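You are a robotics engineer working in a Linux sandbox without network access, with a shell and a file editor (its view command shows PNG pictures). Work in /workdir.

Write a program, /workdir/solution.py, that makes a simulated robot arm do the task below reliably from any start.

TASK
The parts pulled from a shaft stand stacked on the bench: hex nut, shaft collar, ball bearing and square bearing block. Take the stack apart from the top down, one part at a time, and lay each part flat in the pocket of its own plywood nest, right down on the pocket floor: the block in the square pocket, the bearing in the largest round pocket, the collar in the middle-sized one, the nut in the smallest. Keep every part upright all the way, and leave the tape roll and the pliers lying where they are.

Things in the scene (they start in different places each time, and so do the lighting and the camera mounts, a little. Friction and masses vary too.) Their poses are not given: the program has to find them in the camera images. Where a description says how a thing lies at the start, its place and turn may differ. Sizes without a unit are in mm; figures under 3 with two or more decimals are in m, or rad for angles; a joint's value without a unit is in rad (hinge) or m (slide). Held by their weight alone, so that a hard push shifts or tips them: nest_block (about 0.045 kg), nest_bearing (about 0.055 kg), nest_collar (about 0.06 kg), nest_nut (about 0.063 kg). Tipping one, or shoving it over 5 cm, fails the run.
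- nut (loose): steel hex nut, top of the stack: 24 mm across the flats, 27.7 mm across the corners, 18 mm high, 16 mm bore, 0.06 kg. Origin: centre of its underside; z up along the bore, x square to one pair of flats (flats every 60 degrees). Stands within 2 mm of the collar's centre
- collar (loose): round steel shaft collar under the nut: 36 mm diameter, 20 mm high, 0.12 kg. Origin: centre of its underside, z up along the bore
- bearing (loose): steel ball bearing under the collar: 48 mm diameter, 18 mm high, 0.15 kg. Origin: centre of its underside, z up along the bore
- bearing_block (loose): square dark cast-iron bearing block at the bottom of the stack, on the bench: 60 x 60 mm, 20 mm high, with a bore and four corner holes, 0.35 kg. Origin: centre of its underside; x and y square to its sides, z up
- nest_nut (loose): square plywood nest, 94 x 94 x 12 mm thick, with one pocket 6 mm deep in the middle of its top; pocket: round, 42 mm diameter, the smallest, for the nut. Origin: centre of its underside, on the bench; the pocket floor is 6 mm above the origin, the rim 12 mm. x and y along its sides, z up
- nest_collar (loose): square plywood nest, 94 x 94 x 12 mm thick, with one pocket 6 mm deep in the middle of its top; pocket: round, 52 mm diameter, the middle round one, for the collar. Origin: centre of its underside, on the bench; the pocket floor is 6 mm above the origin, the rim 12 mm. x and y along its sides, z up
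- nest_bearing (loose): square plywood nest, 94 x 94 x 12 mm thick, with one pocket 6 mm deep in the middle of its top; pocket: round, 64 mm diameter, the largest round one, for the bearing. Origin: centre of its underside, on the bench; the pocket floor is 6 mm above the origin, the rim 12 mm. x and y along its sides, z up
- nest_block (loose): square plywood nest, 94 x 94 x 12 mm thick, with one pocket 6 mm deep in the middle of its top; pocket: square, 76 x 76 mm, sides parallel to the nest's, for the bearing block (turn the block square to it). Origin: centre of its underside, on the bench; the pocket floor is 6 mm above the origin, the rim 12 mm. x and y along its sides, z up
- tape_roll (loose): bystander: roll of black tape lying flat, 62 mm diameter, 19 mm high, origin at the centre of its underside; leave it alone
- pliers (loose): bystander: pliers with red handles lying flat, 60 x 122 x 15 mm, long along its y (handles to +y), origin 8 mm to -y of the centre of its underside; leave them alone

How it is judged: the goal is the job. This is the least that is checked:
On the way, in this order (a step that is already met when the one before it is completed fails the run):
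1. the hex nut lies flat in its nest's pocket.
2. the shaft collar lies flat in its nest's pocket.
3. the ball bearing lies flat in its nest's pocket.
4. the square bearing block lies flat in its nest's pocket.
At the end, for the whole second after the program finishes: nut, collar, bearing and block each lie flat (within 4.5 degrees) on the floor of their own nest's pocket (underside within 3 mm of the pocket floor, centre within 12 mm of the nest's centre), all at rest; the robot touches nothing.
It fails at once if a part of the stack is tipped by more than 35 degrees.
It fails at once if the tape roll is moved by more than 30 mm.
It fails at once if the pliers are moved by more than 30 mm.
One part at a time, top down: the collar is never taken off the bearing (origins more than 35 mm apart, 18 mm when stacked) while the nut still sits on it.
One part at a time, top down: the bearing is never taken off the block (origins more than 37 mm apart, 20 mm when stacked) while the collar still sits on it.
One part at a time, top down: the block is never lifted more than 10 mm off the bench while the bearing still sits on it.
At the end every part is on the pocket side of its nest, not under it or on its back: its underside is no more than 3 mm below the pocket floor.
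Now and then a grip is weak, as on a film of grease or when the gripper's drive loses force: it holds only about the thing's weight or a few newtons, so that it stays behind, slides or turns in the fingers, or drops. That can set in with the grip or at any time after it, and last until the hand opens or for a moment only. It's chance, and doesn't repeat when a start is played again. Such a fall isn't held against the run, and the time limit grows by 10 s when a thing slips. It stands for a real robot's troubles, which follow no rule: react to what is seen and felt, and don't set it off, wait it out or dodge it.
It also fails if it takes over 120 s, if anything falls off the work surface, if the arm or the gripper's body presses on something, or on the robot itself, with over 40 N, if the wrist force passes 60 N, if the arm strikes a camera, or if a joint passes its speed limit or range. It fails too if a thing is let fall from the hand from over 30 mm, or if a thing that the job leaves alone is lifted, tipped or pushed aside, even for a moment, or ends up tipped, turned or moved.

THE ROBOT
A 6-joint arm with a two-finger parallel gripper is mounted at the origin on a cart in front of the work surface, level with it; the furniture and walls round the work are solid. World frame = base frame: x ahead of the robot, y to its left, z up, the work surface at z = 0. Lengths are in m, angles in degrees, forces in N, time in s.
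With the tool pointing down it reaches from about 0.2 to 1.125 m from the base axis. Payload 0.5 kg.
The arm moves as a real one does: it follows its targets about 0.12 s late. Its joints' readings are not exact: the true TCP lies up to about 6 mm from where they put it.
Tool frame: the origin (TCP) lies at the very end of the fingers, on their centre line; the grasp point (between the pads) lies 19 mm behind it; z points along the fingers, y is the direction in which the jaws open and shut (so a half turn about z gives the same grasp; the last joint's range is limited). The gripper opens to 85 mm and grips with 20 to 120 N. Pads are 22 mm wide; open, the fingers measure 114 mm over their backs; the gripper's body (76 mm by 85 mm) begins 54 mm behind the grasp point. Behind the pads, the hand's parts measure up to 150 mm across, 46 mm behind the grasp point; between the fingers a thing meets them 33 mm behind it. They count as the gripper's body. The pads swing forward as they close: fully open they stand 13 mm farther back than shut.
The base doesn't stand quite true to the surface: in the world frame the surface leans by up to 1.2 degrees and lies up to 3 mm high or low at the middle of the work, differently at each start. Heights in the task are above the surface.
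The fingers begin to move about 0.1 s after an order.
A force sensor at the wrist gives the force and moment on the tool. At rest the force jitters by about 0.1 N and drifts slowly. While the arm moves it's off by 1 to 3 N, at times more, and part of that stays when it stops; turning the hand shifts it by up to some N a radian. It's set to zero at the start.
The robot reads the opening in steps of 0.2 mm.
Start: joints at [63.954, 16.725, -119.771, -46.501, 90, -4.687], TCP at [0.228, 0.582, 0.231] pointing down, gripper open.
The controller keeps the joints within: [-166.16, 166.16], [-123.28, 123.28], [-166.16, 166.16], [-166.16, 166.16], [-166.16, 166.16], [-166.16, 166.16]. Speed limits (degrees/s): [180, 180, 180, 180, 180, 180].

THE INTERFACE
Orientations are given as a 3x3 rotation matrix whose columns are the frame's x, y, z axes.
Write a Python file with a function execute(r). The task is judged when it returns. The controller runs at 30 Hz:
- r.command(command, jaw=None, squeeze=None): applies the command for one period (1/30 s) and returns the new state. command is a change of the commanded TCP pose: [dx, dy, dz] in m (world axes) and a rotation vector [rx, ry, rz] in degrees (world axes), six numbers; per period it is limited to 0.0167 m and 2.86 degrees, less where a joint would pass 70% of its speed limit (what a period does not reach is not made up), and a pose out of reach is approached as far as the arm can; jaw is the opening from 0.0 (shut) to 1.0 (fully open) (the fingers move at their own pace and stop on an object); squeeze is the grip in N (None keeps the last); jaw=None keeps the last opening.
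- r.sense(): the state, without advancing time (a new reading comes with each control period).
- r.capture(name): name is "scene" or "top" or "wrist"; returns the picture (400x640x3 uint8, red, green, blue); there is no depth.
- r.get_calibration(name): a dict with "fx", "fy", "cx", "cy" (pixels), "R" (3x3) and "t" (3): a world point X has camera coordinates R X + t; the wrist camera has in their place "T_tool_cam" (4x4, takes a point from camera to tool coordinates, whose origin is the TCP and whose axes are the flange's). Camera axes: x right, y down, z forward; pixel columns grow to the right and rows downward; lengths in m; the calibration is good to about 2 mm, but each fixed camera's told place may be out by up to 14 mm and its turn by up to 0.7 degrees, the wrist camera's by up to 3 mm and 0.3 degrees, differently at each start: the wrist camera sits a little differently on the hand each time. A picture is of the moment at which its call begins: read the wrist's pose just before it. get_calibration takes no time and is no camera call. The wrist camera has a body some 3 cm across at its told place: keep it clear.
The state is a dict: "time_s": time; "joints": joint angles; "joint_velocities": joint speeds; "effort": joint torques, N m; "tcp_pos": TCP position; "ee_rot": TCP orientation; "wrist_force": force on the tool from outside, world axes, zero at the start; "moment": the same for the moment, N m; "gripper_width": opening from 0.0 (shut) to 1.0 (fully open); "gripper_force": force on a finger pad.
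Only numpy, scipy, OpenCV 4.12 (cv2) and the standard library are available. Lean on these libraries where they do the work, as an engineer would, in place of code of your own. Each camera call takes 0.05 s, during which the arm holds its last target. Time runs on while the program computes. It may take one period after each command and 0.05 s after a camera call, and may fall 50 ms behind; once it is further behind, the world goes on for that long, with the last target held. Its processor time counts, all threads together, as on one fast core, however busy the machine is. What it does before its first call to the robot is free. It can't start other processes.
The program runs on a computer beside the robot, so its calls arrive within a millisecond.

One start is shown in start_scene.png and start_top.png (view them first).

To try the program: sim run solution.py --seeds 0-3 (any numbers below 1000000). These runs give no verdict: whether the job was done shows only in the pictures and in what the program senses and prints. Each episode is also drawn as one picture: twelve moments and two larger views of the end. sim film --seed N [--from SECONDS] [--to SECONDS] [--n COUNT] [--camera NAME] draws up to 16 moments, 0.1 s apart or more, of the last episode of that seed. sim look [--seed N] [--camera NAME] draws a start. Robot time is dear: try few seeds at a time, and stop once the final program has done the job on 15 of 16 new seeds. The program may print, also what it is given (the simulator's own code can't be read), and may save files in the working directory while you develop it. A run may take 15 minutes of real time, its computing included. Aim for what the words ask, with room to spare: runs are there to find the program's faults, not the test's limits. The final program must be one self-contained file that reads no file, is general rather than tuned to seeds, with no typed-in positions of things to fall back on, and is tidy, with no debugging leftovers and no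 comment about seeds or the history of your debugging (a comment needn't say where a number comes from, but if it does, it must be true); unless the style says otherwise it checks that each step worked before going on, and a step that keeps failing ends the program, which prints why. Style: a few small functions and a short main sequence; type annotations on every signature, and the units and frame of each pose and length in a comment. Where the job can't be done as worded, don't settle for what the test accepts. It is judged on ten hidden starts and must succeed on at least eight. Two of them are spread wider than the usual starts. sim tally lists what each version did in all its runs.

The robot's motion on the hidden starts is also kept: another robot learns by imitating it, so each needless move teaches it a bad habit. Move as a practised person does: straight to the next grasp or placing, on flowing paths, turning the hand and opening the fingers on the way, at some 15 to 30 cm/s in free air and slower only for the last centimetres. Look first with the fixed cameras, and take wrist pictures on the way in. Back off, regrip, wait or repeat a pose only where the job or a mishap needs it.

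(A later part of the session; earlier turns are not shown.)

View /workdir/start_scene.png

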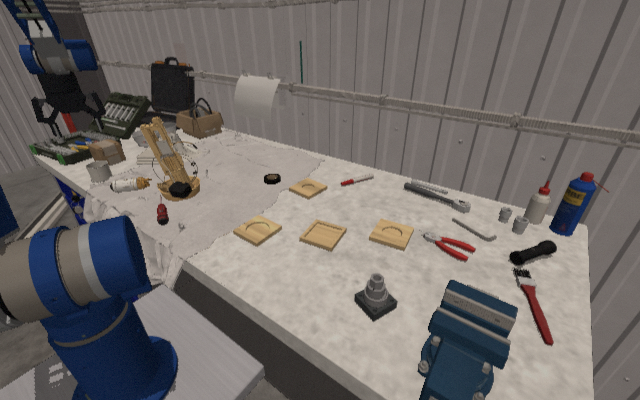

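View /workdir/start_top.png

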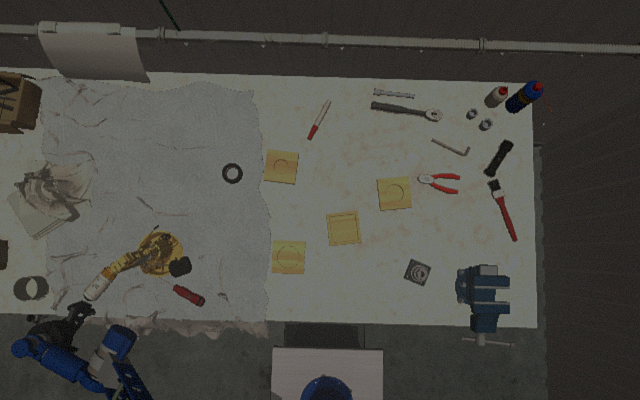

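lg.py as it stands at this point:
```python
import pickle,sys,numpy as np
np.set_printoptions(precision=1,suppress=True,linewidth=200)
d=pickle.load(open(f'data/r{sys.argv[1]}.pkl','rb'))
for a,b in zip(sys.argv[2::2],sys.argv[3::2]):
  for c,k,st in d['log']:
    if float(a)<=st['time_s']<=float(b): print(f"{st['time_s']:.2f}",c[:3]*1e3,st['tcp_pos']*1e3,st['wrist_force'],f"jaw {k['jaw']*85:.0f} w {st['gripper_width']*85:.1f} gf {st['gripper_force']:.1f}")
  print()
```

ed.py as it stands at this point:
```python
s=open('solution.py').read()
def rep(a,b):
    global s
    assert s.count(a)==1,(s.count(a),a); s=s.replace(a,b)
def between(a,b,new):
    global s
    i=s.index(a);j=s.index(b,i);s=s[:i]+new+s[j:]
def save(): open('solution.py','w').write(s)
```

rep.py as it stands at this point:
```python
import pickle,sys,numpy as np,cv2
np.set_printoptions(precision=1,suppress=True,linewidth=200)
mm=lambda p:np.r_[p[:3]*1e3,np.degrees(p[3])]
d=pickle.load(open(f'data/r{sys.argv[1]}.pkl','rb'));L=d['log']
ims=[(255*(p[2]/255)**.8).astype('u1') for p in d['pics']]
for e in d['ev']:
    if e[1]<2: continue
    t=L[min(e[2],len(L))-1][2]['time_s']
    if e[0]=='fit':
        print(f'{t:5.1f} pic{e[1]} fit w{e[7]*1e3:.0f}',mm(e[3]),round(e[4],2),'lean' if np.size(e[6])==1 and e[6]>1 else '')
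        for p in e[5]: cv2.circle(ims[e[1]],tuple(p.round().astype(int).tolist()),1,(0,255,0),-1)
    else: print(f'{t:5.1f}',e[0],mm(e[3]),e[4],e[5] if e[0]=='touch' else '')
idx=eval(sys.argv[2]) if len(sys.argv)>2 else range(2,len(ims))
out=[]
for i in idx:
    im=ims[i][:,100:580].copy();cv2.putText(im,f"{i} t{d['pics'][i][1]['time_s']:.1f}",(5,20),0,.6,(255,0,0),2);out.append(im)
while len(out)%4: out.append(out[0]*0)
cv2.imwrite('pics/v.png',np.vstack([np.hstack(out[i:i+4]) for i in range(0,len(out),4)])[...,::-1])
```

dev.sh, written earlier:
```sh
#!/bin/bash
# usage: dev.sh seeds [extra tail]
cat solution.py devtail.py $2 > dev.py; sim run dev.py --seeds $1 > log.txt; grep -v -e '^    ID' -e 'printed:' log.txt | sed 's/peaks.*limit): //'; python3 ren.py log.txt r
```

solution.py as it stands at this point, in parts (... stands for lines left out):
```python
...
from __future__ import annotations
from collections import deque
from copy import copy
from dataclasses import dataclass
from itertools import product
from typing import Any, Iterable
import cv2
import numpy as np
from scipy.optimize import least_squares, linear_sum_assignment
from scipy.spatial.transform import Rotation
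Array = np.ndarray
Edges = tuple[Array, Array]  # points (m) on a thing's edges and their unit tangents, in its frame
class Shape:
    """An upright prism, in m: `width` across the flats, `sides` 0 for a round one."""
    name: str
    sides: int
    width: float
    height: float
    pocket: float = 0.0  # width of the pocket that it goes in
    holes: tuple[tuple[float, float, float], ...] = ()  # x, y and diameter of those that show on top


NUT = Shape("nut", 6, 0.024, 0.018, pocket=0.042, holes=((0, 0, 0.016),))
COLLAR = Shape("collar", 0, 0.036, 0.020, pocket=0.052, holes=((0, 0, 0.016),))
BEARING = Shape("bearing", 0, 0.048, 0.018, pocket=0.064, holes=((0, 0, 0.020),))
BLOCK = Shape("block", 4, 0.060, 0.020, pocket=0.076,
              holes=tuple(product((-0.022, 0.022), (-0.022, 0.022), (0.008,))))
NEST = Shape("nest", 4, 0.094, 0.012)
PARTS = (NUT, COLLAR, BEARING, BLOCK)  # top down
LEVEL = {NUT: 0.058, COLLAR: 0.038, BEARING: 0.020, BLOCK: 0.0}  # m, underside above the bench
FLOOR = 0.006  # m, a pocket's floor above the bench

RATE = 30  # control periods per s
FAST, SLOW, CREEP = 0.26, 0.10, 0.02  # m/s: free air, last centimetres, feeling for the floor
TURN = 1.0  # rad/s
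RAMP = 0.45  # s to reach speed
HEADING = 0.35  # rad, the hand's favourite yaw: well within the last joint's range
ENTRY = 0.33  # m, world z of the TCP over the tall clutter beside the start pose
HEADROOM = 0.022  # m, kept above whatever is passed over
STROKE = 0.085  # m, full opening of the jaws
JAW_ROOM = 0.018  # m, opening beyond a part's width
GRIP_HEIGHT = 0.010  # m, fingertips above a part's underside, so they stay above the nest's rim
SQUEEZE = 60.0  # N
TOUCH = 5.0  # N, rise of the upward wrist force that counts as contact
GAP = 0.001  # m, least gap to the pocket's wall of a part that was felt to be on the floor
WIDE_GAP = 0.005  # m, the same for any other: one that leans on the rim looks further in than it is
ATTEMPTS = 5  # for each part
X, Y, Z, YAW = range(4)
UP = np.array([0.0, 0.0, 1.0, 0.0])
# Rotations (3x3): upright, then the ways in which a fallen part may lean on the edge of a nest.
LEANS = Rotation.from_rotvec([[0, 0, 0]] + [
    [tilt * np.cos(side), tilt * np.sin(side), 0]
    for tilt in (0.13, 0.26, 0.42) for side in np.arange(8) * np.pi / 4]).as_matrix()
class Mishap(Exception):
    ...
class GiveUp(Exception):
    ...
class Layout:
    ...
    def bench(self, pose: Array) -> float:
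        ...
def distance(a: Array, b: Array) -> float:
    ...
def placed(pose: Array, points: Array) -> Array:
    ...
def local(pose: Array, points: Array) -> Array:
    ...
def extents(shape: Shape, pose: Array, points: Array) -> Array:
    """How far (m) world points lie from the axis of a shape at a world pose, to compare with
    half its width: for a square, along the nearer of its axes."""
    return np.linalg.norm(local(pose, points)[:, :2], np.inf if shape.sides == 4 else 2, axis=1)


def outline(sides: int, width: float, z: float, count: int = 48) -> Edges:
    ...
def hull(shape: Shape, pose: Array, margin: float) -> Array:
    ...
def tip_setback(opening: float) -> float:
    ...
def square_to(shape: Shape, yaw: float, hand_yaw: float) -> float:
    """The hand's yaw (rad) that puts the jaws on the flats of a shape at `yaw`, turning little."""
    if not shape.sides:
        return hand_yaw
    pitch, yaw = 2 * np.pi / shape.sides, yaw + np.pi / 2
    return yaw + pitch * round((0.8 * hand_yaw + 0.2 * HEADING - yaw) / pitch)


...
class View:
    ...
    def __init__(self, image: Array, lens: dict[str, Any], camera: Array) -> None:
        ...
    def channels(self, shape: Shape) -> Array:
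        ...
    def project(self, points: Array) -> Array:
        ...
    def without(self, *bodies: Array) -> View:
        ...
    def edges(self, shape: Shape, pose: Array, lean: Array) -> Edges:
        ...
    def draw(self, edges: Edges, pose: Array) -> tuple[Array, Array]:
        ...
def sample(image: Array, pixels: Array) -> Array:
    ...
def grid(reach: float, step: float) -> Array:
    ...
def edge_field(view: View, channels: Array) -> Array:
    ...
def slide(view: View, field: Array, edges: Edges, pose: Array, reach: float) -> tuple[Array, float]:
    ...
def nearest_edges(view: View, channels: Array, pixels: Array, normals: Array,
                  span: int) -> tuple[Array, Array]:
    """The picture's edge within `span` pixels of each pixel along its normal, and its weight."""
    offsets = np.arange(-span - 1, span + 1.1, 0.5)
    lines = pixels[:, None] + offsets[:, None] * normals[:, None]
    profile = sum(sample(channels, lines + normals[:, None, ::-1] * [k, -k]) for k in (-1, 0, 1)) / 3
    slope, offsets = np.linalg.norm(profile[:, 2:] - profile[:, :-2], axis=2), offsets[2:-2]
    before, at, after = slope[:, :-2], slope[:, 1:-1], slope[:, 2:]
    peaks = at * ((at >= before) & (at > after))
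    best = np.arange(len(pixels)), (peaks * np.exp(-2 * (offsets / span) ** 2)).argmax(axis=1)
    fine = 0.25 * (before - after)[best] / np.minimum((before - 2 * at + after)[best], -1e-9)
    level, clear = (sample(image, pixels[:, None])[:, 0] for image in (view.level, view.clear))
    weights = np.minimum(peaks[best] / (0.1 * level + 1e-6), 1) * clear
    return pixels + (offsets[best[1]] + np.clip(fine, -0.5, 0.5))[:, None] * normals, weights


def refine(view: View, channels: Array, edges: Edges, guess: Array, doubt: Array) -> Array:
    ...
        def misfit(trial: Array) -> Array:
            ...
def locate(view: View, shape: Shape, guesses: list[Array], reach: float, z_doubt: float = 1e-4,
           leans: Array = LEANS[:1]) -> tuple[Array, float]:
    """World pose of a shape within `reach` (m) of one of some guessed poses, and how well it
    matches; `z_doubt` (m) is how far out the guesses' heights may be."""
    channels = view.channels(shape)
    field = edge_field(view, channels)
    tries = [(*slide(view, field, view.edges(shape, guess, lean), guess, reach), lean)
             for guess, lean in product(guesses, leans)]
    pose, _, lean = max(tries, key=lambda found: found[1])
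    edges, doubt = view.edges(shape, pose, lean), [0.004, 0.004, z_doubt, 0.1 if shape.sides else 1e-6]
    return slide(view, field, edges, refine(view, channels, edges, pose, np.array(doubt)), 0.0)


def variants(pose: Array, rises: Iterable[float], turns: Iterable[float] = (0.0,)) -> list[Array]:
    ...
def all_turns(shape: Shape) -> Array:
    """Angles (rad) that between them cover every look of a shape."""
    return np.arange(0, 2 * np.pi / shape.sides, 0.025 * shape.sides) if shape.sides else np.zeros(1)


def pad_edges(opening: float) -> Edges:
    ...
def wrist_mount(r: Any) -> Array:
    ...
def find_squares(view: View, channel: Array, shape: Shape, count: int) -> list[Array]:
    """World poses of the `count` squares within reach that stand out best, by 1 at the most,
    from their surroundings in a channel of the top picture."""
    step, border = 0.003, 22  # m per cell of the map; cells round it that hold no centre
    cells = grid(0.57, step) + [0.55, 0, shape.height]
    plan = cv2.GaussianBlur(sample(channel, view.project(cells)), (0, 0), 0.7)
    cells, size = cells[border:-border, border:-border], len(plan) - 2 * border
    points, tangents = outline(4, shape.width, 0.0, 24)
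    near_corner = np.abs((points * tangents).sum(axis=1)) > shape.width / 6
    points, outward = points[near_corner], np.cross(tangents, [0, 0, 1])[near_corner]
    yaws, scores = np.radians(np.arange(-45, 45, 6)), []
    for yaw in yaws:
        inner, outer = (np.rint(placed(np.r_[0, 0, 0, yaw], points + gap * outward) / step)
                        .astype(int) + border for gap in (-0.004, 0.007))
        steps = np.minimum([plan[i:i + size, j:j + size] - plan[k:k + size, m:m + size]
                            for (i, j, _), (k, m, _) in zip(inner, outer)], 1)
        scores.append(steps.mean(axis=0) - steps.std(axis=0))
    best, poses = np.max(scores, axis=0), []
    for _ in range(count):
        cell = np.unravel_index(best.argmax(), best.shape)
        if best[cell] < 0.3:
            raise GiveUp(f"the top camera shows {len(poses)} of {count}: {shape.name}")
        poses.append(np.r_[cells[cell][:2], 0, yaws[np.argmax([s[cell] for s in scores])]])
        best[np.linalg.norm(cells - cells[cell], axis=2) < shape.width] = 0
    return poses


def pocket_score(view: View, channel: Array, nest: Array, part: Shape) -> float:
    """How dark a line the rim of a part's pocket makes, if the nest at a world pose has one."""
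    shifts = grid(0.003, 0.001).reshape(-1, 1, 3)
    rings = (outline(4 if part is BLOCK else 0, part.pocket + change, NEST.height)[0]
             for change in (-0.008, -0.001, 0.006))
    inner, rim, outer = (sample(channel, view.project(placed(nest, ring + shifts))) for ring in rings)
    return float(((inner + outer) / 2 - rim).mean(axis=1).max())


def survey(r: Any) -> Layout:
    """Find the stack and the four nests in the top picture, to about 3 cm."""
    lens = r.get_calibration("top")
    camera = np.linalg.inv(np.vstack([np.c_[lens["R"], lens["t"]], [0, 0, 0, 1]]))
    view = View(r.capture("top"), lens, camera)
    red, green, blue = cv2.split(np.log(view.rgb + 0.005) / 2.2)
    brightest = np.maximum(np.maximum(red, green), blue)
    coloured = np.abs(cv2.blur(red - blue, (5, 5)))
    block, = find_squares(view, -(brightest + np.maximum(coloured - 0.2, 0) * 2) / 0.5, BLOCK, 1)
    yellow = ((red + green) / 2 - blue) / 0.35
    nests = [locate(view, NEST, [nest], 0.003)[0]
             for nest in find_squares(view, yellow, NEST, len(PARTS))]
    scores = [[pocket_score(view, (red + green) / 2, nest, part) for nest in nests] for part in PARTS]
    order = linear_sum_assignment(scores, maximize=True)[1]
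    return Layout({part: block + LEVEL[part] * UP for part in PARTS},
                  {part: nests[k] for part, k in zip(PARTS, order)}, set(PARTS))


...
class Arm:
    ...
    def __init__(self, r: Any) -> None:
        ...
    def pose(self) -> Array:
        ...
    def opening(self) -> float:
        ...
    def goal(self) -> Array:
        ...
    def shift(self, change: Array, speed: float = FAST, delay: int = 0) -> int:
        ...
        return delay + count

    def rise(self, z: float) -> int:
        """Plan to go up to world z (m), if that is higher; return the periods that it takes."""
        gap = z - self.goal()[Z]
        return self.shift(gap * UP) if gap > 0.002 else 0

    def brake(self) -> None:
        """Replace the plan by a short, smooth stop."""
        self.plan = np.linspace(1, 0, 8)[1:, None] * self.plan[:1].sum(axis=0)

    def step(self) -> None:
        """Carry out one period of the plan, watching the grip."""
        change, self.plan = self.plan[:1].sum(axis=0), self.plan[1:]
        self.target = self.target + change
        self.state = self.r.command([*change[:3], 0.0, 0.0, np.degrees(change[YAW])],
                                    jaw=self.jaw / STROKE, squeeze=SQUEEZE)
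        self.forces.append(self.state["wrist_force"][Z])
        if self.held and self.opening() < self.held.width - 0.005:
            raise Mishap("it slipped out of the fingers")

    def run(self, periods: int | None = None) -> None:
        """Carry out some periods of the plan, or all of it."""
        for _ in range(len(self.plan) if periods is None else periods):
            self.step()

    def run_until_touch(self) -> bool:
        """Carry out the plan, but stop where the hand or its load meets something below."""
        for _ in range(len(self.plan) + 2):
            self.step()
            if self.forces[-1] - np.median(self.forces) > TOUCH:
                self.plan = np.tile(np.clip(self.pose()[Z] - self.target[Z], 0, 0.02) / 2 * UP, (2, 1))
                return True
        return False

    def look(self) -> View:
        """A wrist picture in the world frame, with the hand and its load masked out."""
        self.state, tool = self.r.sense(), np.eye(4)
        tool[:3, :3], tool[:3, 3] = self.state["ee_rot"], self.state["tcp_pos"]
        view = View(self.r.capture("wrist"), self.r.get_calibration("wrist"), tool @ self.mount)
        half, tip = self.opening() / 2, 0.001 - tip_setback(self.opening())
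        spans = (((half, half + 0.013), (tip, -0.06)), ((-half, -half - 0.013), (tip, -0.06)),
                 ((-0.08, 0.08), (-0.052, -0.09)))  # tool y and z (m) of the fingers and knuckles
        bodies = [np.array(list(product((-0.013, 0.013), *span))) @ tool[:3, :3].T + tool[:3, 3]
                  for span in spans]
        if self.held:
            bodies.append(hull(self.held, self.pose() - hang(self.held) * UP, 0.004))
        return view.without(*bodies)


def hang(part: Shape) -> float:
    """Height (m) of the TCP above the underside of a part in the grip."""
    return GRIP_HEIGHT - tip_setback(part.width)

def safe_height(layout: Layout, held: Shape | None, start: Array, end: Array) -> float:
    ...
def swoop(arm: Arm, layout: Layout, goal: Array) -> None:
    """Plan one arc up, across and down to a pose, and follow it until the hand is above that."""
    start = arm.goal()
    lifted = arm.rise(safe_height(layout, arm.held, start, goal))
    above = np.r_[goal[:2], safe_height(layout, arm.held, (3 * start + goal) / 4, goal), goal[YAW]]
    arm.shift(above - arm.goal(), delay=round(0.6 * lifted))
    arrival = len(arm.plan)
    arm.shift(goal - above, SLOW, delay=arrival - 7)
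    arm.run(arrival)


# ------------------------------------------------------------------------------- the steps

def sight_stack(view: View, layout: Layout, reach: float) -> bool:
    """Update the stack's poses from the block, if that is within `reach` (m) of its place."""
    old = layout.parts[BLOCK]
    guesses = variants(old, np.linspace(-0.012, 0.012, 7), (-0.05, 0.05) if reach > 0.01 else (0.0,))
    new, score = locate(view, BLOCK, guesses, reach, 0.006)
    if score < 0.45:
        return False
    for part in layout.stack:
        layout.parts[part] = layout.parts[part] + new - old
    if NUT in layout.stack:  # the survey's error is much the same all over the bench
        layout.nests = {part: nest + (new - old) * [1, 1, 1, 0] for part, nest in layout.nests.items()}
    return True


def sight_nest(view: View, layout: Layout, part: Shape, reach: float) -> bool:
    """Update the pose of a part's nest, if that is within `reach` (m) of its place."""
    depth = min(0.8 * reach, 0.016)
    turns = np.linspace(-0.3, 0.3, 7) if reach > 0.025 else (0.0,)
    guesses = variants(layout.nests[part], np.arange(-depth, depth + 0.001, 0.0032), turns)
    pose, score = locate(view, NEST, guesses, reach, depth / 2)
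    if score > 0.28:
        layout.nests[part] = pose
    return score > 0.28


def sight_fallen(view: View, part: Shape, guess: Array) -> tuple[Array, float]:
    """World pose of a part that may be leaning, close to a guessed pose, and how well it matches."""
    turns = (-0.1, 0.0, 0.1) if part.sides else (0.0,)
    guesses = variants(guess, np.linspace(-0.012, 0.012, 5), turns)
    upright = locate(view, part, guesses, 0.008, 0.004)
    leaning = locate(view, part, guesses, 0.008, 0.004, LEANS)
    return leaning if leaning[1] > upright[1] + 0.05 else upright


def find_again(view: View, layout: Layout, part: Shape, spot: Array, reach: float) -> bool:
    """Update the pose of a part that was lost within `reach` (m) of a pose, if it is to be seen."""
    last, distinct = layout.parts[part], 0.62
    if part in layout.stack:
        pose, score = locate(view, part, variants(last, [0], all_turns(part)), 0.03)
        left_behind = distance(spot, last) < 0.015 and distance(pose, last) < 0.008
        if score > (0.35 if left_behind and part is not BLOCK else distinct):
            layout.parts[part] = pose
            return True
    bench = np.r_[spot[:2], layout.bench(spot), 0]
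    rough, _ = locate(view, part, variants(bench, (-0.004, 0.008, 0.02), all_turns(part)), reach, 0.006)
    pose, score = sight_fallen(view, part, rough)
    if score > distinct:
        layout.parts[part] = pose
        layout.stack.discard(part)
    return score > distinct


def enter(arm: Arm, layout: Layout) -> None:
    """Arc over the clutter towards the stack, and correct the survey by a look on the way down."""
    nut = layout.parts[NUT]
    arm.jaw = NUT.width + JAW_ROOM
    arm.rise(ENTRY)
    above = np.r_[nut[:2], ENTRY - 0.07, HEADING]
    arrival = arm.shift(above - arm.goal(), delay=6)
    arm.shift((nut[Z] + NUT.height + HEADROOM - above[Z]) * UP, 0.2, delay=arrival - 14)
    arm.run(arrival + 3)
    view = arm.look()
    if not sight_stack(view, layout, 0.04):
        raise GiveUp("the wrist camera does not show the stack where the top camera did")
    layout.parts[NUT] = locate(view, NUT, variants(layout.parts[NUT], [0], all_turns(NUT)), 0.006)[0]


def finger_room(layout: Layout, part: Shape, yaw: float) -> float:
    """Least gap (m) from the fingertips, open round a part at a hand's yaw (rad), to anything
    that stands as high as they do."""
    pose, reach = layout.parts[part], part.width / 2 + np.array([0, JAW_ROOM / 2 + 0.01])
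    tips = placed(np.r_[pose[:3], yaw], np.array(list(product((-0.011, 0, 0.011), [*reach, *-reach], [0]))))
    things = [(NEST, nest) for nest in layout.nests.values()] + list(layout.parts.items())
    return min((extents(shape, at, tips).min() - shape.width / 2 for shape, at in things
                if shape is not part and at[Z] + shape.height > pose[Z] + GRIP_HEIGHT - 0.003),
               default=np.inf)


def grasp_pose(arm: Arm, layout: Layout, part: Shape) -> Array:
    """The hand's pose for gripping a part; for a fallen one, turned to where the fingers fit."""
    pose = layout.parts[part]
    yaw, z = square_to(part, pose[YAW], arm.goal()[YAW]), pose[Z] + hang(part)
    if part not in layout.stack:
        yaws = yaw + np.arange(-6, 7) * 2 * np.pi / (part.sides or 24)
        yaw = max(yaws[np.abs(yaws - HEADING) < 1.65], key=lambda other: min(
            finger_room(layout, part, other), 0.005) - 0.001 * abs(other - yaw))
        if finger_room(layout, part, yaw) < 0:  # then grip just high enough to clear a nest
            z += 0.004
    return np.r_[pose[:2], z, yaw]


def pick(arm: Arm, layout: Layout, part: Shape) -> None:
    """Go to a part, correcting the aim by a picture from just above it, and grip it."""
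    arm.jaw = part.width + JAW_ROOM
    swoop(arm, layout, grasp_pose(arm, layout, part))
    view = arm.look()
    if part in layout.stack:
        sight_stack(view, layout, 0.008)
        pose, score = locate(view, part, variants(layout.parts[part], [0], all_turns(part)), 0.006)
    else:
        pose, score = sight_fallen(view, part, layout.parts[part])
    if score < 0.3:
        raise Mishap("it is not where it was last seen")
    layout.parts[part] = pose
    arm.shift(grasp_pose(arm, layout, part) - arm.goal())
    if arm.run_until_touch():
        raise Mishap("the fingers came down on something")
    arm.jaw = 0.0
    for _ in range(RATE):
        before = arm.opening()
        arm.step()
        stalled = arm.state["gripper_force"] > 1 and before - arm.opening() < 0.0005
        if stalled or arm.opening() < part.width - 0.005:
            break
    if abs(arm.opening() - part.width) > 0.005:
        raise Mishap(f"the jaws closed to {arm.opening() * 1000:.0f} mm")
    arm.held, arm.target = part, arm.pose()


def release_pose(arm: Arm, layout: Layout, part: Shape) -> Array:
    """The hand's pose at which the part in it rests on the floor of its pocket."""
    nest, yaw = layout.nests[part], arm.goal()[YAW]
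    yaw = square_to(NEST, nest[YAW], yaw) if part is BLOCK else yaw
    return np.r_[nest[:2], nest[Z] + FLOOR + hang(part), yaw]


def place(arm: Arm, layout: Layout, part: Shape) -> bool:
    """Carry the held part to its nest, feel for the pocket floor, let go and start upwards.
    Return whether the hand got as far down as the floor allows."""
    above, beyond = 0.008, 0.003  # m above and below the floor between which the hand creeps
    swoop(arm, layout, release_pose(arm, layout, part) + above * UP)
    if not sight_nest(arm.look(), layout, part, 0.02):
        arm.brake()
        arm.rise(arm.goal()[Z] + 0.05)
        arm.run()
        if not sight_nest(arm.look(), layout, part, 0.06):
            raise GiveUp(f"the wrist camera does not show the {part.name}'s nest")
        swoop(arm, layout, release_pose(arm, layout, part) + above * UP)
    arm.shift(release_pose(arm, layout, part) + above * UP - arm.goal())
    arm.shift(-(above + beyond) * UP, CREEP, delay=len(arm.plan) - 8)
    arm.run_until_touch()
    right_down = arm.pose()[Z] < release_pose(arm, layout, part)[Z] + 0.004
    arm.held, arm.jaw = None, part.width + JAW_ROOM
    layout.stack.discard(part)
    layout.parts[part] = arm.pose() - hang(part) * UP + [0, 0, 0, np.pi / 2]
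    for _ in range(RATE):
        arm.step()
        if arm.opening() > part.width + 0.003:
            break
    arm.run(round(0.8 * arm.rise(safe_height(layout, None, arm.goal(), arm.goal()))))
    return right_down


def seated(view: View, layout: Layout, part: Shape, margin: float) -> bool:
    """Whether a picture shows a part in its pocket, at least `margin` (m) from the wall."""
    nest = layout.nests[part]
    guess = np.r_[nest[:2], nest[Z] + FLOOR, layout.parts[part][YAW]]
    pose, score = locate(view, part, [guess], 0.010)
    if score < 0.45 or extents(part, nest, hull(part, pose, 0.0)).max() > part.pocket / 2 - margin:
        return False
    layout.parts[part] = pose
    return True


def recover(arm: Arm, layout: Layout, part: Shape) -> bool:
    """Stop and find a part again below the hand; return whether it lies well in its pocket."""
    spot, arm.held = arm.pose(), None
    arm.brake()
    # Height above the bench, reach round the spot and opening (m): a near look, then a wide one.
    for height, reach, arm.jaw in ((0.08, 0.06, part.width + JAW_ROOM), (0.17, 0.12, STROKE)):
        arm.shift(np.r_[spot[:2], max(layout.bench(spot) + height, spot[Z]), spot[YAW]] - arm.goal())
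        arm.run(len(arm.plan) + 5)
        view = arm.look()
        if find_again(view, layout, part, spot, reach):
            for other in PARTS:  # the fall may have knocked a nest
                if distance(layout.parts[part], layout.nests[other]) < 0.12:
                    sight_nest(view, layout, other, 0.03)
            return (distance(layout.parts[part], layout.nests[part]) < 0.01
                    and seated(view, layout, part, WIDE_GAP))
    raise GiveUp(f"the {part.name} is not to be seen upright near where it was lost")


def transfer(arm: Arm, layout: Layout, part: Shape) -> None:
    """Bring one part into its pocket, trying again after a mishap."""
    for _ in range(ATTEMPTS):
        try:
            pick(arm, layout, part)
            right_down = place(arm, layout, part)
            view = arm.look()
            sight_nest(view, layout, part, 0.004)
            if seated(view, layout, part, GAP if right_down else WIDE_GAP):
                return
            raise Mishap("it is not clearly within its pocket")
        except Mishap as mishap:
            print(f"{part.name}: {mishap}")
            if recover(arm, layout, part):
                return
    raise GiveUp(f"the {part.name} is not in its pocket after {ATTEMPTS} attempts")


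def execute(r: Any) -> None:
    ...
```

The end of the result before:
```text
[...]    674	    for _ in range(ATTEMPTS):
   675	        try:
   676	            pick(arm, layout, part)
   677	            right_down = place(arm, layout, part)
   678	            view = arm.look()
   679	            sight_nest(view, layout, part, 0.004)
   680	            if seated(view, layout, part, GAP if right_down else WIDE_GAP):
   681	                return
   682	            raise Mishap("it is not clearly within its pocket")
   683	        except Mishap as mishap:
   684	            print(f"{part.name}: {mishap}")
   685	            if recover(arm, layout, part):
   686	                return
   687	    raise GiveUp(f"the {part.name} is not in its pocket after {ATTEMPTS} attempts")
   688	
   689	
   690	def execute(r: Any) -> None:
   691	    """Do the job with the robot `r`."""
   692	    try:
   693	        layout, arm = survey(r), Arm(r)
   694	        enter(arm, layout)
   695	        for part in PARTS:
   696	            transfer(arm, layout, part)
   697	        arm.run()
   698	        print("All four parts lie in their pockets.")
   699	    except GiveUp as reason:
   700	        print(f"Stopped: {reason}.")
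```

```bash
cd /workdir; python3 lg.py 2 18.0 18.55; python3 lg.py 8 28.3 28.9; python3 - <<'E'
import pickle,numpy as np,glob
d=pickle.load(open('/workdir/data/r0.pkl','rb'));L=d['log']
t=np.array([l[2]['time_s'] for l in L]);P=np.array([l[2]['tcp_pos'] for l in L])
v=np.linalg.norm(np.diff(P,axis=0),axis=1)/np.diff(t)
for i in range(0,480,60): print(f'{t[i]:5.1f}',' '.join(f'{x*100:2.0f}' for x in v[i:i+60:2]))
for f in sorted(glob.glob('/workdir/data/r*.pkl')):
    L=pickle.load(open(f,'rb'))['log']
    w=[(round(l[2]['time_s'],2),round(l[2]['gripper_force'])) for a,l in zip(L,L[1:]) if a[1]['jaw']==0 and l[1]['jaw']==0 and 1<l[2]['gripper_force']<40 and abs(a[2]['gripper_width']-l[2]['gripper_width'])<.006]
    if w: print(f,len(w),w[:6])
E
```

```text
18.00 [0. 0. 0.] [560.  319.4  26.6] [ 0.6 -1.5 -0.6] jaw 0 w 48.0 gf 0.1
18.03 [0. 0. 0.] [560.8 319.5  27.2] [-0.6  0.1  5.3] jaw 0 w 45.2 gf 61.3
18.07 [0. 0. 0.] [561.2 319.5  27.2] [-1.2 -0.2  3.6] jaw 0 w 45.2 gf 61.1
18.10 [0.  0.  0.1] [561.3 319.4  27.2] [-0.6  0.7  2.9] jaw 0 w 45.2 gf 61.0
18.13 [0.  0.  0.5] [561.3 319.4  27.2] [-0.7  0.7  3.1] jaw 0 w 45.2 gf 61.0
18.17 [0.  0.  1.2] [561.4 319.3  27.2] [-0.6  0.5  3.1] jaw 0 w 45.2 gf 61.0
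18.20 [0.  0.  2.1] [561.4 319.2  27.2] [-0.6  0.5  3.1] jaw 0 w 45.2 gf 61.0
18.23 [0.  0.  2.9] [561.4 319.2  27.2] [-0.4  0.6  3.4] jaw 0 w 45.2 gf 61.0
18.27 [0.  0.  3.5] [561.3 319.   27.2] [1.2 1.1 2.8] jaw 0 w 45.2 gf 61.1
18.30 [0.  0.  3.8] [560.  318.2  27. ] [-1.6 -0.6 -1.9] jaw 0 w 46.7 gf 19.1
18.33 [0.  0.  3.8] [559.6 317.8  28.2] [ 0.6 -0.1 -1.6] jaw 0 w 47.3 gf 5.7
18.37 [ 0.  -0.   3.5] [559.4 317.7  30.7] [-0.2 -0.7 -0.7] jaw 0 w 47.3 gf 4.3
18.40 [ 0.1 -0.2  2.9] [559.5 317.6  34.1] [-0.1 -0.6 -0.8] jaw 0 w 47.3 gf 2.5
18.43 [ 0.2 -0.7  2.1] [559.7 317.6  38. ] [0.2 0.4 0.5] jaw 0 w 46.4 gf 0.0
18.47 [ 0.3 -1.3  1.2] [559.9 317.6  42. ] [0.4 0.7 0.6] jaw 0 w 41.4 gf 0.0
18.50 [ 0.5 -1.8  0.4] [560.3 317.4  45.7] [ 0.3  1.3 -0.3] jaw 85 w 36.3 gf 0.0
18.53 [ 0.3 -1.4  0.8] [560.9 316.9  48.9] [-0.2  1.  -0.8] jaw 85 w 30.9 gf 0.0

28.30 [0. 0. 0.] [ 557.1 -149.7    3.8] [-0.3  0.6 -0. ] jaw 0 w 57.8 gf 0.0
28.33 [0. 0. 0.] [ 557.1 -149.8    3.8] [-0.3  0.7 -0.1] jaw 0 w 53.0 gf 0.0
28.37 [0. 0. 0.] [ 557.1 -149.8    3.8] [-0.   0.9 -0.1] jaw 0 w 48.0 gf 1.5
28.40 [0. 0. 0.] [ 557.9 -149.9    4.4] [0.1 1.6 4.7] jaw 0 w 45.0 gf 62.0
28.43 [0. 0. 0.] [ 557.9 -150.     4.4] [-0.3  0.8  5.9] jaw 0 w 45.0 gf 61.6
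28.47 [0. 0. 0.] [ 557.9 -150.     4.4] [-0.9  0.8  6.4] jaw 0 w 45.0 gf 61.6
28.50 [0.  0.  0.4] [ 557.9 -150.     4.4] [-0.9  0.7  6.3] jaw 0 w 45.0 gf 61.6
28.53 [0. 0. 1.] [ 557.9 -150.     4.4] [-0.9  0.6  6.3] jaw 0 w 45.0 gf 61.6
28.57 [0.  0.  1.9] [ 557.9 -150.     4.4] [-0.9  0.5  6.2] jaw 0 w 45.0 gf 61.6
28.60 [0.  0.  2.9] [ 557.9 -150.     4.4] [-0.9  0.6  6.4] jaw 0 w 45.0 gf 61.6
28.63 [0.  0.  3.8] [ 557.6 -149.9    4.3] [ 1.4  0.1 -0.6] jaw 0 w 46.1 gf 33.4
28.67 [0.  0.  4.7] [ 556.4 -149.4    4.2] [-0.9  1.1 -2.6] jaw 0 w 47.0 gf 12.4
28.70 [0.  0.  5.3] [ 555.9 -149.2    5.6] [-0.6  0.3 -1.9] jaw 0 w 47.2 gf 8.4
28.73 [0.  0.  5.6] [ 555.8 -149.2    8.4] [-0.8 -0.  -2.2] jaw 0 w 47.2 gf 6.4
28.77 [0.  0.  5.6] [ 555.9 -149.2   12.6] [-0.5  0.6 -1. ] jaw 0 w 47.2 gf 2.5
28.80 [0.  0.  5.3] [ 556.3 -149.4   17.7] [-0.8 -0.3  0.5] jaw 0 w 43.3 gf 0.0
28.83 [-0.  -0.   4.7] [ 556.6 -149.5   23.2] [-0.8  1.   0.2] jaw 0 w 38.1 gf 0.0
28.87 [-0.1 -0.2  3.3] [ 556.8 -149.6   28.8] [ 0.9  1.3 -0.5] jaw 66 w 33.0 gf 0.0
28.90 [-0.1 -0.1  3.2] [ 557.  -149.6   34.1] [ 1.3  0.1 -0.3] jaw 66 w 27.7 gf 0.0

  0.3  0  0  1  4 12 18 22 25 27 27 28 26 26 26 26 26 26 26 26 26 26 26 26 26 26 26 26 26 26 26
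  2.3 26 25 26 26 26 26 26 26 26 26 26 26 25 24 23 20 19 17  4 10 17 20 20 20 20 19 17 13  9  6
  4.5  3  4  6  8  8  7  5  2  1  0  0  0  2  0  0  0  4  6  9  8  7 11 17 22 25 26 26 26 26 26
  6.5 26 26 26 26 26 26 26 26 26 26 26 26 25 23 18 13  8  5  4  7 10 11 10  7  5  2  1  1  1  2
  8.6  2  1  1  1  1  1  2  3 10 13  8  4  5  8 12 13 11  6  8 14 20 24 26 26 26 26 26 26 26 26
 10.6 26 26 26 26 26 26 26 26 26 26 24 21 17 11  7  5  5  7  8  8  7  5  3  1  0  0  0  1  1  0
 12.7  0  1  5  9 10  8  8 14 20 23 25 25 25 25 25 25 25 25 25 22 18 13  8  2  2  6 10 12 12 11
 14.7  9  6  4  2  1  1  1  2  2  2  2  0  0  1  1  2  6 12 13  3  3  4  6  6  3  5 11 18 22 25
/workdir/data/r10.pkl 2 [(20.12, 9), (20.15, 7)]
/workdir/data/r2.pkl 4 [(6.12, 6), (6.15, 5), (18.37, 4), (18.4, 3)]
/workdir/data/r3.pkl 82 [(18.7, 36), (18.73, 36), (18.77, 35), (18.8, 35), (18.83, 35), (18.87, 35)]
/workdir/data/r4.pkl 11 [(5.38, 1), (5.42, 2), (5.45, 2), (5.48, 1), (5.52, 2), (5.55, 1)]
/workdir/data/r5.pkl 9 [(13.62, 28), (13.65, 27), (13.68, 27), (13.72, 26), (13.75, 26), (13.78, 26)]
/workdir/data/r6.pkl 1 [(19.87, 1)]
/workdir/data/r8.pkl 3 [(28.7, 8), (28.73, 6), (28.77, 3)]
```

```bash
cd /workdir; python3 - <<'E'
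from ed import *
between('ATTEMPTS = 5','X, Y, Z','''ATTEMPTS = 5  # at a step, before the program gives up
''')
rep('FAST, SLOW, CREEP = 0.26, 0.10, 0.02 ','FAST, SLOW, CREEP = 0.26, 0.10, 0.025')
rep('''WIDE_GAP = 0.005  # m, the same for any other: one that leans on the rim looks further in than it is''','''WIDE_GAP = 0.005  # m, for any other: a part that leans on the rim looks further in than it is''')
rep('''= ()  # x, y and diameter of those that show on top''','''= ()  # x, y and diameter of those in its top''')
rep('''    """How far (m) world points lie from the axis of a shape at a world pose, to compare with
    half its width: for a square, along the nearer of its axes."""''','''    """How far (m) world points lie from the axis of a shape at a world pose, measured so that
    its outline lies at half its width."""''')
rep('''    profile = sum(sample(channels, lines + normals[:, None, ::-1] * [k, -k]) for k in (-1, 0, 1)) / 3
''','''    tangents = normals[:, None, ::-1] * [1, -1]
    profile = sum(sample(channels, lines + k * tangents) for k in (-1, 0, 1)) / 3
''')
rep('''    edges, doubt = view.edges(shape, pose, lean), [0.004, 0.004, z_doubt, 0.1 if shape.sides else 1e-6]
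    return slide(view, field, edges, refine(view, channels, edges, pose, np.array(doubt)), 0.0)''','''    edges = view.edges(shape, pose, lean)
    doubt = np.array([0.004, 0.004, z_doubt, 0.1 if shape.sides else 1e-6])
    return slide(view, field, edges, refine(view, channels, edges, pose, doubt), 0.0)''')
rep('''    return np.arange(0, 2 * np.pi / shape.sides, 0.025 * shape.sides) if shape.sides else np.zeros(1)''','''    if not shape.sides:
        return np.zeros(1)
    return np.arange(0, 2 * np.pi / shape.sides, 0.1 if shape is BLOCK else 0.15)''')
rep('''    """World poses of the `count` squares within reach that stand out best, by 1 at the most,
    from their surroundings in a channel of the top picture."""
    step, border = 0.003, 22  # m per cell of the map; cells round it that hold no centre
''','''    """World poses of the `count` squares of a shape's size that stand out best in a channel of
    the top picture, in which a rise of 1 over the surroundings counts as full contrast."""
    step, border = 0.003, 22  # m per cell of a map of the bench; cells round it that hold no centre
''')
rep('''    rings = (outline(4 if part is BLOCK else 0, part.pocket + change, NEST.height)[0]
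             for change in (-0.008, -0.001, 0.006))
    inner, rim, outer = (sample(channel, view.project(placed(nest, ring + shifts))) for ring in rings)
''','''    rings = (outline(4 if part is BLOCK else 0, part.pocket + change, NEST.height)[0] + shifts
             for change in (-0.008, -0.001, 0.006))
    inner, rim, outer = (sample(channel, view.project(placed(nest, ring))) for ring in rings)
''')
rep('''    scores = [[pocket_score(view, (red + green) / 2, nest, part) for nest in nests] for part in PARTS]
''','''    scores = [[pocket_score(view, warm, nest, part) for nest in nests] for part in PARTS]
''')
rep('''    block, = find_squares(view, -(brightest + np.maximum(coloured - 0.2, 0) * 2) / 0.5, BLOCK, 1)
    yellow = ((red + green) / 2 - blue) / 0.35
''','''    dark_grey = -(brightest + 2 * np.maximum(coloured - 0.2, 0)) / 0.5
    block, = find_squares(view, dark_grey, BLOCK, 1)
    warm = (red + green) / 2
''')
rep('find_squares(view, yellow, NEST','find_squares(view, (warm - blue) / 0.35, NEST')
between('    def brake(','    def step','''    def brake(self) -> None:
        """Replace the plan by a short, smooth stop that goes no further down."""
        speed = np.maximum(self.plan[:1].sum(axis=0), [-np.inf, -np.inf, 0, -np.inf])
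        self.plan = np.linspace(1, 0, 7)[1:, None] * speed
        self.plan[:2, Z] += np.clip(self.pose()[Z] - self.target[Z], 0, 0.016) / 2

''')
between('    def run_until_touch','    def look','''    def run_until_touch(self) -> bool:
        """Carry out the plan, but stop where the hand or its load meets something below."""
        for _ in range(len(self.plan) + 2):
            self.step()
            early = self.pose()[Z] - self.goal()[Z] > 0.015  # where contact is not expected
            if self.forces[-1] - np.median(self.forces) > (2 * TOUCH if early else TOUCH):
                self.brake()
                return True
        return False

    def work_jaws(self, opening: float, enough: float) -> bool:
        """Order an opening (m); return whether the jaws pass `enough` (m) before they stall."""
        self.jaw, sense = opening, np.sign(opening - self.opening())
        for period in range(RATE):
            before = self.opening()
            self.step()
            if (self.opening() - enough) * sense > 0:
                return True
            if period > 4 and abs(self.opening() - before) < 0.0005:
                break
        return False

''')
rep('delay=round(0.6 * lifted)','delay=round(0.45 * lifted)')
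rep('delay=arrival - 7)','delay=arrival - 10)')
between('def sight_stack','def sight_fallen','''def sight_stack(view: View, layout: Layout, reach: float) -> bool:
    """Update the stack's poses from the block, if that is within `reach` (m) of its place."""
    old, turns = layout.parts[BLOCK], (-0.05, 0.05) if reach > 0.01 else (0.0,)
    guesses = variants(old, np.linspace(-0.012, 0.012, 7), turns)
    new, score = locate(view, BLOCK, guesses, reach, 0.006)
    if score < 0.45:
        return False
    for part in layout.stack:
        layout.parts[part] = layout.parts[part] + new - old
    if NUT in layout.stack:  # the survey's error is much the same all over the bench
        for part in PARTS:
            layout.nests[part] = layout.nests[part] + (new - old) * [1, 1, 1, 0]
    return True


def sight_nest(view: View, layout: Layout, part: Shape, reach: float) -> bool:
    """Update the pose of a part's nest, if that is within `reach` (m) of its place. A wide
    search allows for a turned nest too, and has to show more of it."""
    turns, least = (np.linspace(-0.3, 0.3, 7), 0.5) if reach > 0.025 else ((0.0,), 0.28)
    depth = min(0.8 * reach, 0.016)
    guesses = variants(layout.nests[part], np.arange(-depth, depth + 0.001, 0.0032), turns)
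    pose, score = locate(view, NEST, guesses, reach, depth / 2)
    if score > least:
        layout.nests[part] = pose
    return score > least


''')
rep('''    bench = np.r_[spot[:2], layout.bench(spot), 0]
    rough, _ = locate(view, part, variants(bench, (-0.004, 0.008, 0.02), all_turns(part)), reach, 0.006)
    pose, score = sight_fallen(view, part, rough)
''','''    view = view.without(*(hull(other, layout.parts[other], 0.0) for other in layout.stack - {part}))
    guesses = variants(np.r_[spot[:2], layout.bench(spot), 0], (-0.004, 0.008, 0.02), all_turns(part))
    pose, score = sight_fallen(view, part, locate(view, part, guesses, reach, 0.006)[0])
''')
rep('layout.parts[part], 0.62','layout.parts[part], 0.6')
rep('''    layout.parts[NUT] = locate(view, NUT, variants(layout.parts[NUT], [0], all_turns(NUT)), 0.006)[0]
''','''    guesses = variants(layout.parts[NUT], [0], all_turns(NUT))
    layout.parts[NUT] = locate(view, NUT, guesses, 0.006)[0]
''')
between('def finger_room','def seated','''def finger_room(layout: Layout, part: Shape, yaw: float) -> float:
    """Least gap (m) from the fingertips, open round a part at a hand's yaw (rad), to anything
    that stands as high as they do."""
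    pose, across = layout.parts[part], part.width / 2 + np.array([0, JAW_ROOM / 2 + 0.01])
    corners = np.array(list(product((-0.011, 0, 0.011), [*across, *-across], [0])))
    tips = placed(np.r_[pose[:3], yaw], corners)
    things = [(NEST, nest) for nest in layout.nests.values()] + list(layout.parts.items())
    return min((extents(shape, at, tips).min() - shape.width / 2 for shape, at in things
                if shape is not part and at[Z] + shape.height > pose[Z] + GRIP_HEIGHT - 0.003),
               default=np.inf)


def roomy_yaw(layout: Layout, part: Shape, hand_yaw: float) -> float:
    """The hand's yaw (rad) nearest to a given one at which the fingers fit round a fallen part."""
    step = 2 * np.pi / (part.sides or 24)
    yaws = square_to(part, layout.parts[part][YAW], hand_yaw) + step * np.arange(-6, 7)
    return max(yaws[np.abs(yaws - HEADING) < 1.65], key=lambda yaw: (
        min(finger_room(layout, part, yaw), 0.005) - 0.001 * abs(yaw - hand_yaw)))


def grasp_pose(layout: Layout, part: Shape, hand_yaw: float) -> Array:
    """The hand's pose, near a yaw (rad), for gripping a part; higher if a nest is in the way."""
    pose = layout.parts[part]
    yaw = square_to(part, pose[YAW], hand_yaw)
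    cramped = part not in layout.stack and finger_room(layout, part, yaw) < 0
    return np.r_[pose[:2], pose[Z] + hang(part) + (0.004 if cramped else 0.0), yaw]


def release_pose(layout: Layout, part: Shape, hand_yaw: float) -> Array:
    """The hand's pose, near a yaw (rad), at which a held part rests on its pocket's floor."""
    nest = layout.nests[part]
    yaw = square_to(NEST, nest[YAW], hand_yaw) if part is BLOCK else hand_yaw
    return np.r_[nest[:2], nest[Z] + FLOOR + hang(part), yaw]


def pick(arm: Arm, layout: Layout, part: Shape) -> None:
    """Go to a part, correcting the aim by a picture from just above it, and grip it."""
    arm.jaw, stacked = part.width + JAW_ROOM, part in layout.stack
    yaw = arm.goal()[YAW] if stacked else roomy_yaw(layout, part, arm.goal()[YAW])
    swoop(arm, layout, grasp_pose(layout, part, yaw))
    view = arm.look()
    if stacked:
        sight_stack(view, layout, 0.008)
        pose, score = locate(view, part, variants(layout.parts[part], [0], all_turns(part)), 0.008)
    else:
        pose, score = sight_fallen(view, part, layout.parts[part])
    if score < 0.3:
        raise Mishap("it is not where it was last seen")
    layout.parts[part] = pose
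    arm.shift(grasp_pose(layout, part, arm.goal()[YAW]) - arm.goal())
    if arm.run_until_touch():
        raise Mishap("the fingers came down on something")
    arm.work_jaws(0.0, part.width - GRIP_PLAY)
    if abs(arm.opening() - part.width) > GRIP_PLAY:
        raise Mishap(f"the jaws closed to {arm.opening() * 1000:.0f} mm")
    arm.held, arm.target = part, arm.pose()


def place(arm: Arm, layout: Layout, part: Shape) -> bool:
    """Carry the held part to its nest and feel for the pocket floor; return whether the hand
    got right down."""
    above, beyond = 0.008 * UP, 0.002 * UP  # m over and under the floor: where the hand creeps
    swoop(arm, layout, release_pose(layout, part, arm.goal()[YAW]) + above)
    if not sight_nest(arm.look(), layout, part, 0.02):
        arm.brake()
        arm.rise(arm.goal()[Z] + 0.08)
        arm.run()
        if not sight_nest(arm.look(), layout, part, 0.06):
            raise GiveUp(f"the wrist camera does not show the {part.name}'s nest")
        swoop(arm, layout, release_pose(layout, part, arm.goal()[YAW]) + above)
    goal = release_pose(layout, part, arm.goal()[YAW])
    arm.shift(goal + above - arm.goal())
    arm.shift(-above - beyond, CREEP, delay=len(arm.plan) - 8)
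    arm.run_until_touch()
    return arm.pose()[Z] < goal[Z] + 0.004


def let_go(arm: Arm, layout: Layout, part: Shape) -> None:
    """Open the hand and start upwards, to the height for the way back to the stack."""
    arm.held = None
    layout.stack.discard(part)
    layout.parts[part] = arm.pose() - hang(part) * UP + [0, 0, 0, np.pi / 2]
    for _ in range(ATTEMPTS):
        if arm.work_jaws(part.width + JAW_ROOM, part.width + 0.007):
            onward = layout.parts[BLOCK]
            arm.run(round(0.65 * arm.rise(safe_height(layout, None, arm.goal(), onward))))
            return
        arm.work_jaws(0.0, part.width - GRIP_PLAY)  # the fingertips are caught in the pocket
        arm.rise(arm.goal()[Z] + 0.003)
        arm.run()
    raise GiveUp(f"the jaws do not open to let go of the {part.name}")


''')
rep('self.held.width - 0.005','self.held.width - GRIP_PLAY')
rep('SQUEEZE = 60.0','GRIP_PLAY = 0.005  # m, by which the opening may differ from the width of a part in the grip\nSQUEEZE = 60.0')
rep('''            right_down = place(arm, layout, part)
''','''            right_down = place(arm, layout, part)
            let_go(arm, layout, part)
''')
rep('''    for height, reach, arm.jaw in ((0.08, 0.06, part.width + JAW_ROOM), (0.17, 0.12, STROKE)):
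        arm.shift(np.r_[spot[:2], max(layout.bench(spot) + height, spot[Z]), spot[YAW]] - arm.goal())
''','''    for height, reach, jaw in ((0.08, 0.06, part.width + JAW_ROOM), (0.17, 0.12, STROKE)):
        arm.jaw, z = jaw, max(layout.bench(spot) + height, spot[Z])
        arm.shift(np.r_[spot[:2], z, spot[YAW]] - arm.goal())
''')
rep('''    if score < 0.45 or extents(part, nest, hull(part, pose, 0.0)).max() > part.pocket / 2 - margin:
''','''    gap = part.pocket / 2 - extents(part, nest, hull(part, pose, 0.0)).max()
    if score < 0.45 or gap < margin:
''')
save()
E
awk 'length>102{print FILENAME": "FNR": "length}' solution.py
cat > wedgetail.py <<'E'
# test only: grip too low, so that the fingertips enter the pockets
GRIP_HEIGHT=0.004
_lg=let_go
def let_go(arm,layout,part):
    t=arm.state['time_s'];_lg(arm,layout,part);print('  let go',part.name,round(arm.state['time_s']-t,2))
E
./dev.sh 14 wedgetail.py; ./dev.sh 15-16; python3 rep.py 15; python3 - <<'E'
import pickle,numpy as np,glob
d=pickle.load(open('/workdir/data/r15.pkl','rb'));L=d['log']
t=np.array([l[2]['time_s'] for l in L]);P=np.array([l[2]['tcp_pos'] for l in L])
v=np.linalg.norm(np.diff(P,axis=0),axis=1)/np.diff(t)
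for i in range(0,len(v),70): print(f'{t[i]:5.1f}',' '.join(f'{x*100:2.0f}' for x in v[i:i+70:2]))
E
```

```text
seed 14: ran (34.21 s, 0.36 s of it while the program computed)
  {'wrist_N': 20.75, 'joint_speed': 0.28}
      let go nut 2.33
      let go collar 2.23
      let go bearing 2.23
      let go block 0.57
    All four parts lie in their pockets.
seed 14 drawn, picture: /workdir/pics/film_45_14.png
1 run
seed 15: ran (25.72 s, 0.43 s of it while the program computed)
  {'wrist_N': 9.5, 'joint_speed': 0.22}
    All four parts lie in their pockets.
seed 16: ran (26.25 s, 0.33 s of it while the program computed)
  {'wrist_N': 10.78, 'joint_speed': 0.29}
    All four parts lie in their pockets.
seed 15 drawn, picture: /workdir/pics/film_47_15.png
seed 16 drawn, picture: /workdir/pics/film_47_16.png
2 run
  3.6 pic2 fit w60 [482.7 -22.8  -4.2   6.8] 0.72 
  3.6 pic2 fit w24 [481.8 -23.3  53.8  30.7] 0.66 
  4.6 pic3 fit w60 [482.5 -22.8  -5.1   6.8] 0.66 
  4.6 pic3 fit w24 [481.4 -23.4  52.8  30.4] 0.82 
  5.1 touch [481.5 -22.6  63.8   0.4] False None
  6.6 pic4 fit w94 [602.9 -60.7  -6.7  -5.2] 0.72 
  7.8 touch [602.8 -60.9  11.3   0.3] True nut
  8.4 pic5 fit w94 [602.8 -60.5  -4.   -5.2] 0.74 
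  8.4 pic5 fit w24 [602.7 -61.2   2.   90.5] 0.89 
  9.4 pic6 fit w60 [482.4 -22.6  -4.6   6.9] 0.65 
  9.4 pic6 fit w36 [481.  -23.7  33.2   6.9] 0.79 
 10.0 touch [480.4 -23.1  41.9   0.3] False None
 12.0 pic7 fit w94 [ 501.1 -291.3  -10.3   11.8] 0.65 
 12.8 touch [ 501.2 -292.2   10.2    0.4] True collar
 13.3 pic8 fit w94 [ 501.6 -290.9   -7.6   11.9] 0.55 
 13.3 pic8 fit w36 [ 501.9 -292.7   -1.7   90.4] 0.86 
 14.9 pic9 fit w60 [482.7 -22.1  -4.9   7. ] 0.69 
 14.9 pic9 fit w48 [481.  -22.8  15.    7. ] 0.78 
 15.5 touch [479.9 -22.9  21.8   0.3] False None
 17.1 pic10 fit w94 [573.5 124.9  -3.7  13.5] 0.55 
 18.0 touch [572.9 124.7  10.6   0.3] True bearing
 18.5 pic11 fit w94 [573.6 124.5  -1.3  13.6] 0.46 
 18.5 pic11 fit w48 [574.3 124.8   4.6  90.3] 0.85 
 19.8 pic12 fit w60 [482.5 -23.4  -4.8   7. ] 0.87 
 19.8 pic12 fit w60 [482.5 -23.4  -4.8   7. ] 0.87 
 20.6 touch [480.2 -23.1  -0.9   7. ] False None
 22.8 pic13 fit w94 [427.  259.8  -3.   15.3] 0.46 
 23.6 touch [427.8 259.6   9.9  15.3] True block
 24.2 pic14 fit w94 [427.4 259.4  -1.4  15.5] 0.47 
 24.2 pic14 fit w60 [430.3 259.8   4.8 105.2] 0.72 
  0.4  0  0  1  4 12 18 22 25 26 29 27 26 26 27 26 26 26 26 26 26 26 26 26 26 26 26 26 26 26 26 26 26 26 26 26
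  2.8 26 26 26 26 25 26 26 25 23 20 18 16 18 20  4 11 18 20 21 21 19 16 12  8  6  5  6  6  8  8  6  4  2  0  0
  5.3  0  0  0  0  0  3  5  8  8 11 16 21 23 24 24 23 20 16 11  8  6  7  9 10 11 10 10  9  8  6  5  3  2  1  2
  7.7  2  2  1  1  1  1  1  2  5 12 18 17 10 10  9  8 14 19 22 24 24 23 20 15 10  3  4  6  8  9  7  5  3  1  0
 10.1  0  0  2  0  0  0  4  8 10  9 12 17 22 24 26 26 26 26 26 26 26 26 26 25 23 19 14  9  8  6  8 11 12 11  8
 12.5  5  4  2  1  1  1  1  1  1  1  2  6 13 15  9  9  6  8 15 20 24 25 26 26 26 26 26 26 26 26 25 24 21 16 10
 14.9  6  5  7  8  9  7  5  3  1  0  0  0  3  0  0  0  4  8 11  9 10 15 20 23 25 26 26 25 25 23 19 14  9  8  6
 17.3  7  8  7  5  3  2  1  1  2  2  2  1  1  1  1  1  2  6 12 10  8  6  3  2  6 11 17 21 24 25 25 25 25 24 20
 19.7 16 10  5  3  6  9 11 10  9  7  4  2  0  0  0  0  3  0  0  0  4  8 14 15 14 13 15 20 24 25 26 26 26 26 26
 22.1 26 26 26 26 25 24 21 16 12  7  5  7  8  8  7  5  3  2  1  2  2  2  2  0  1  1  1  2  3 10 13  9  8
```

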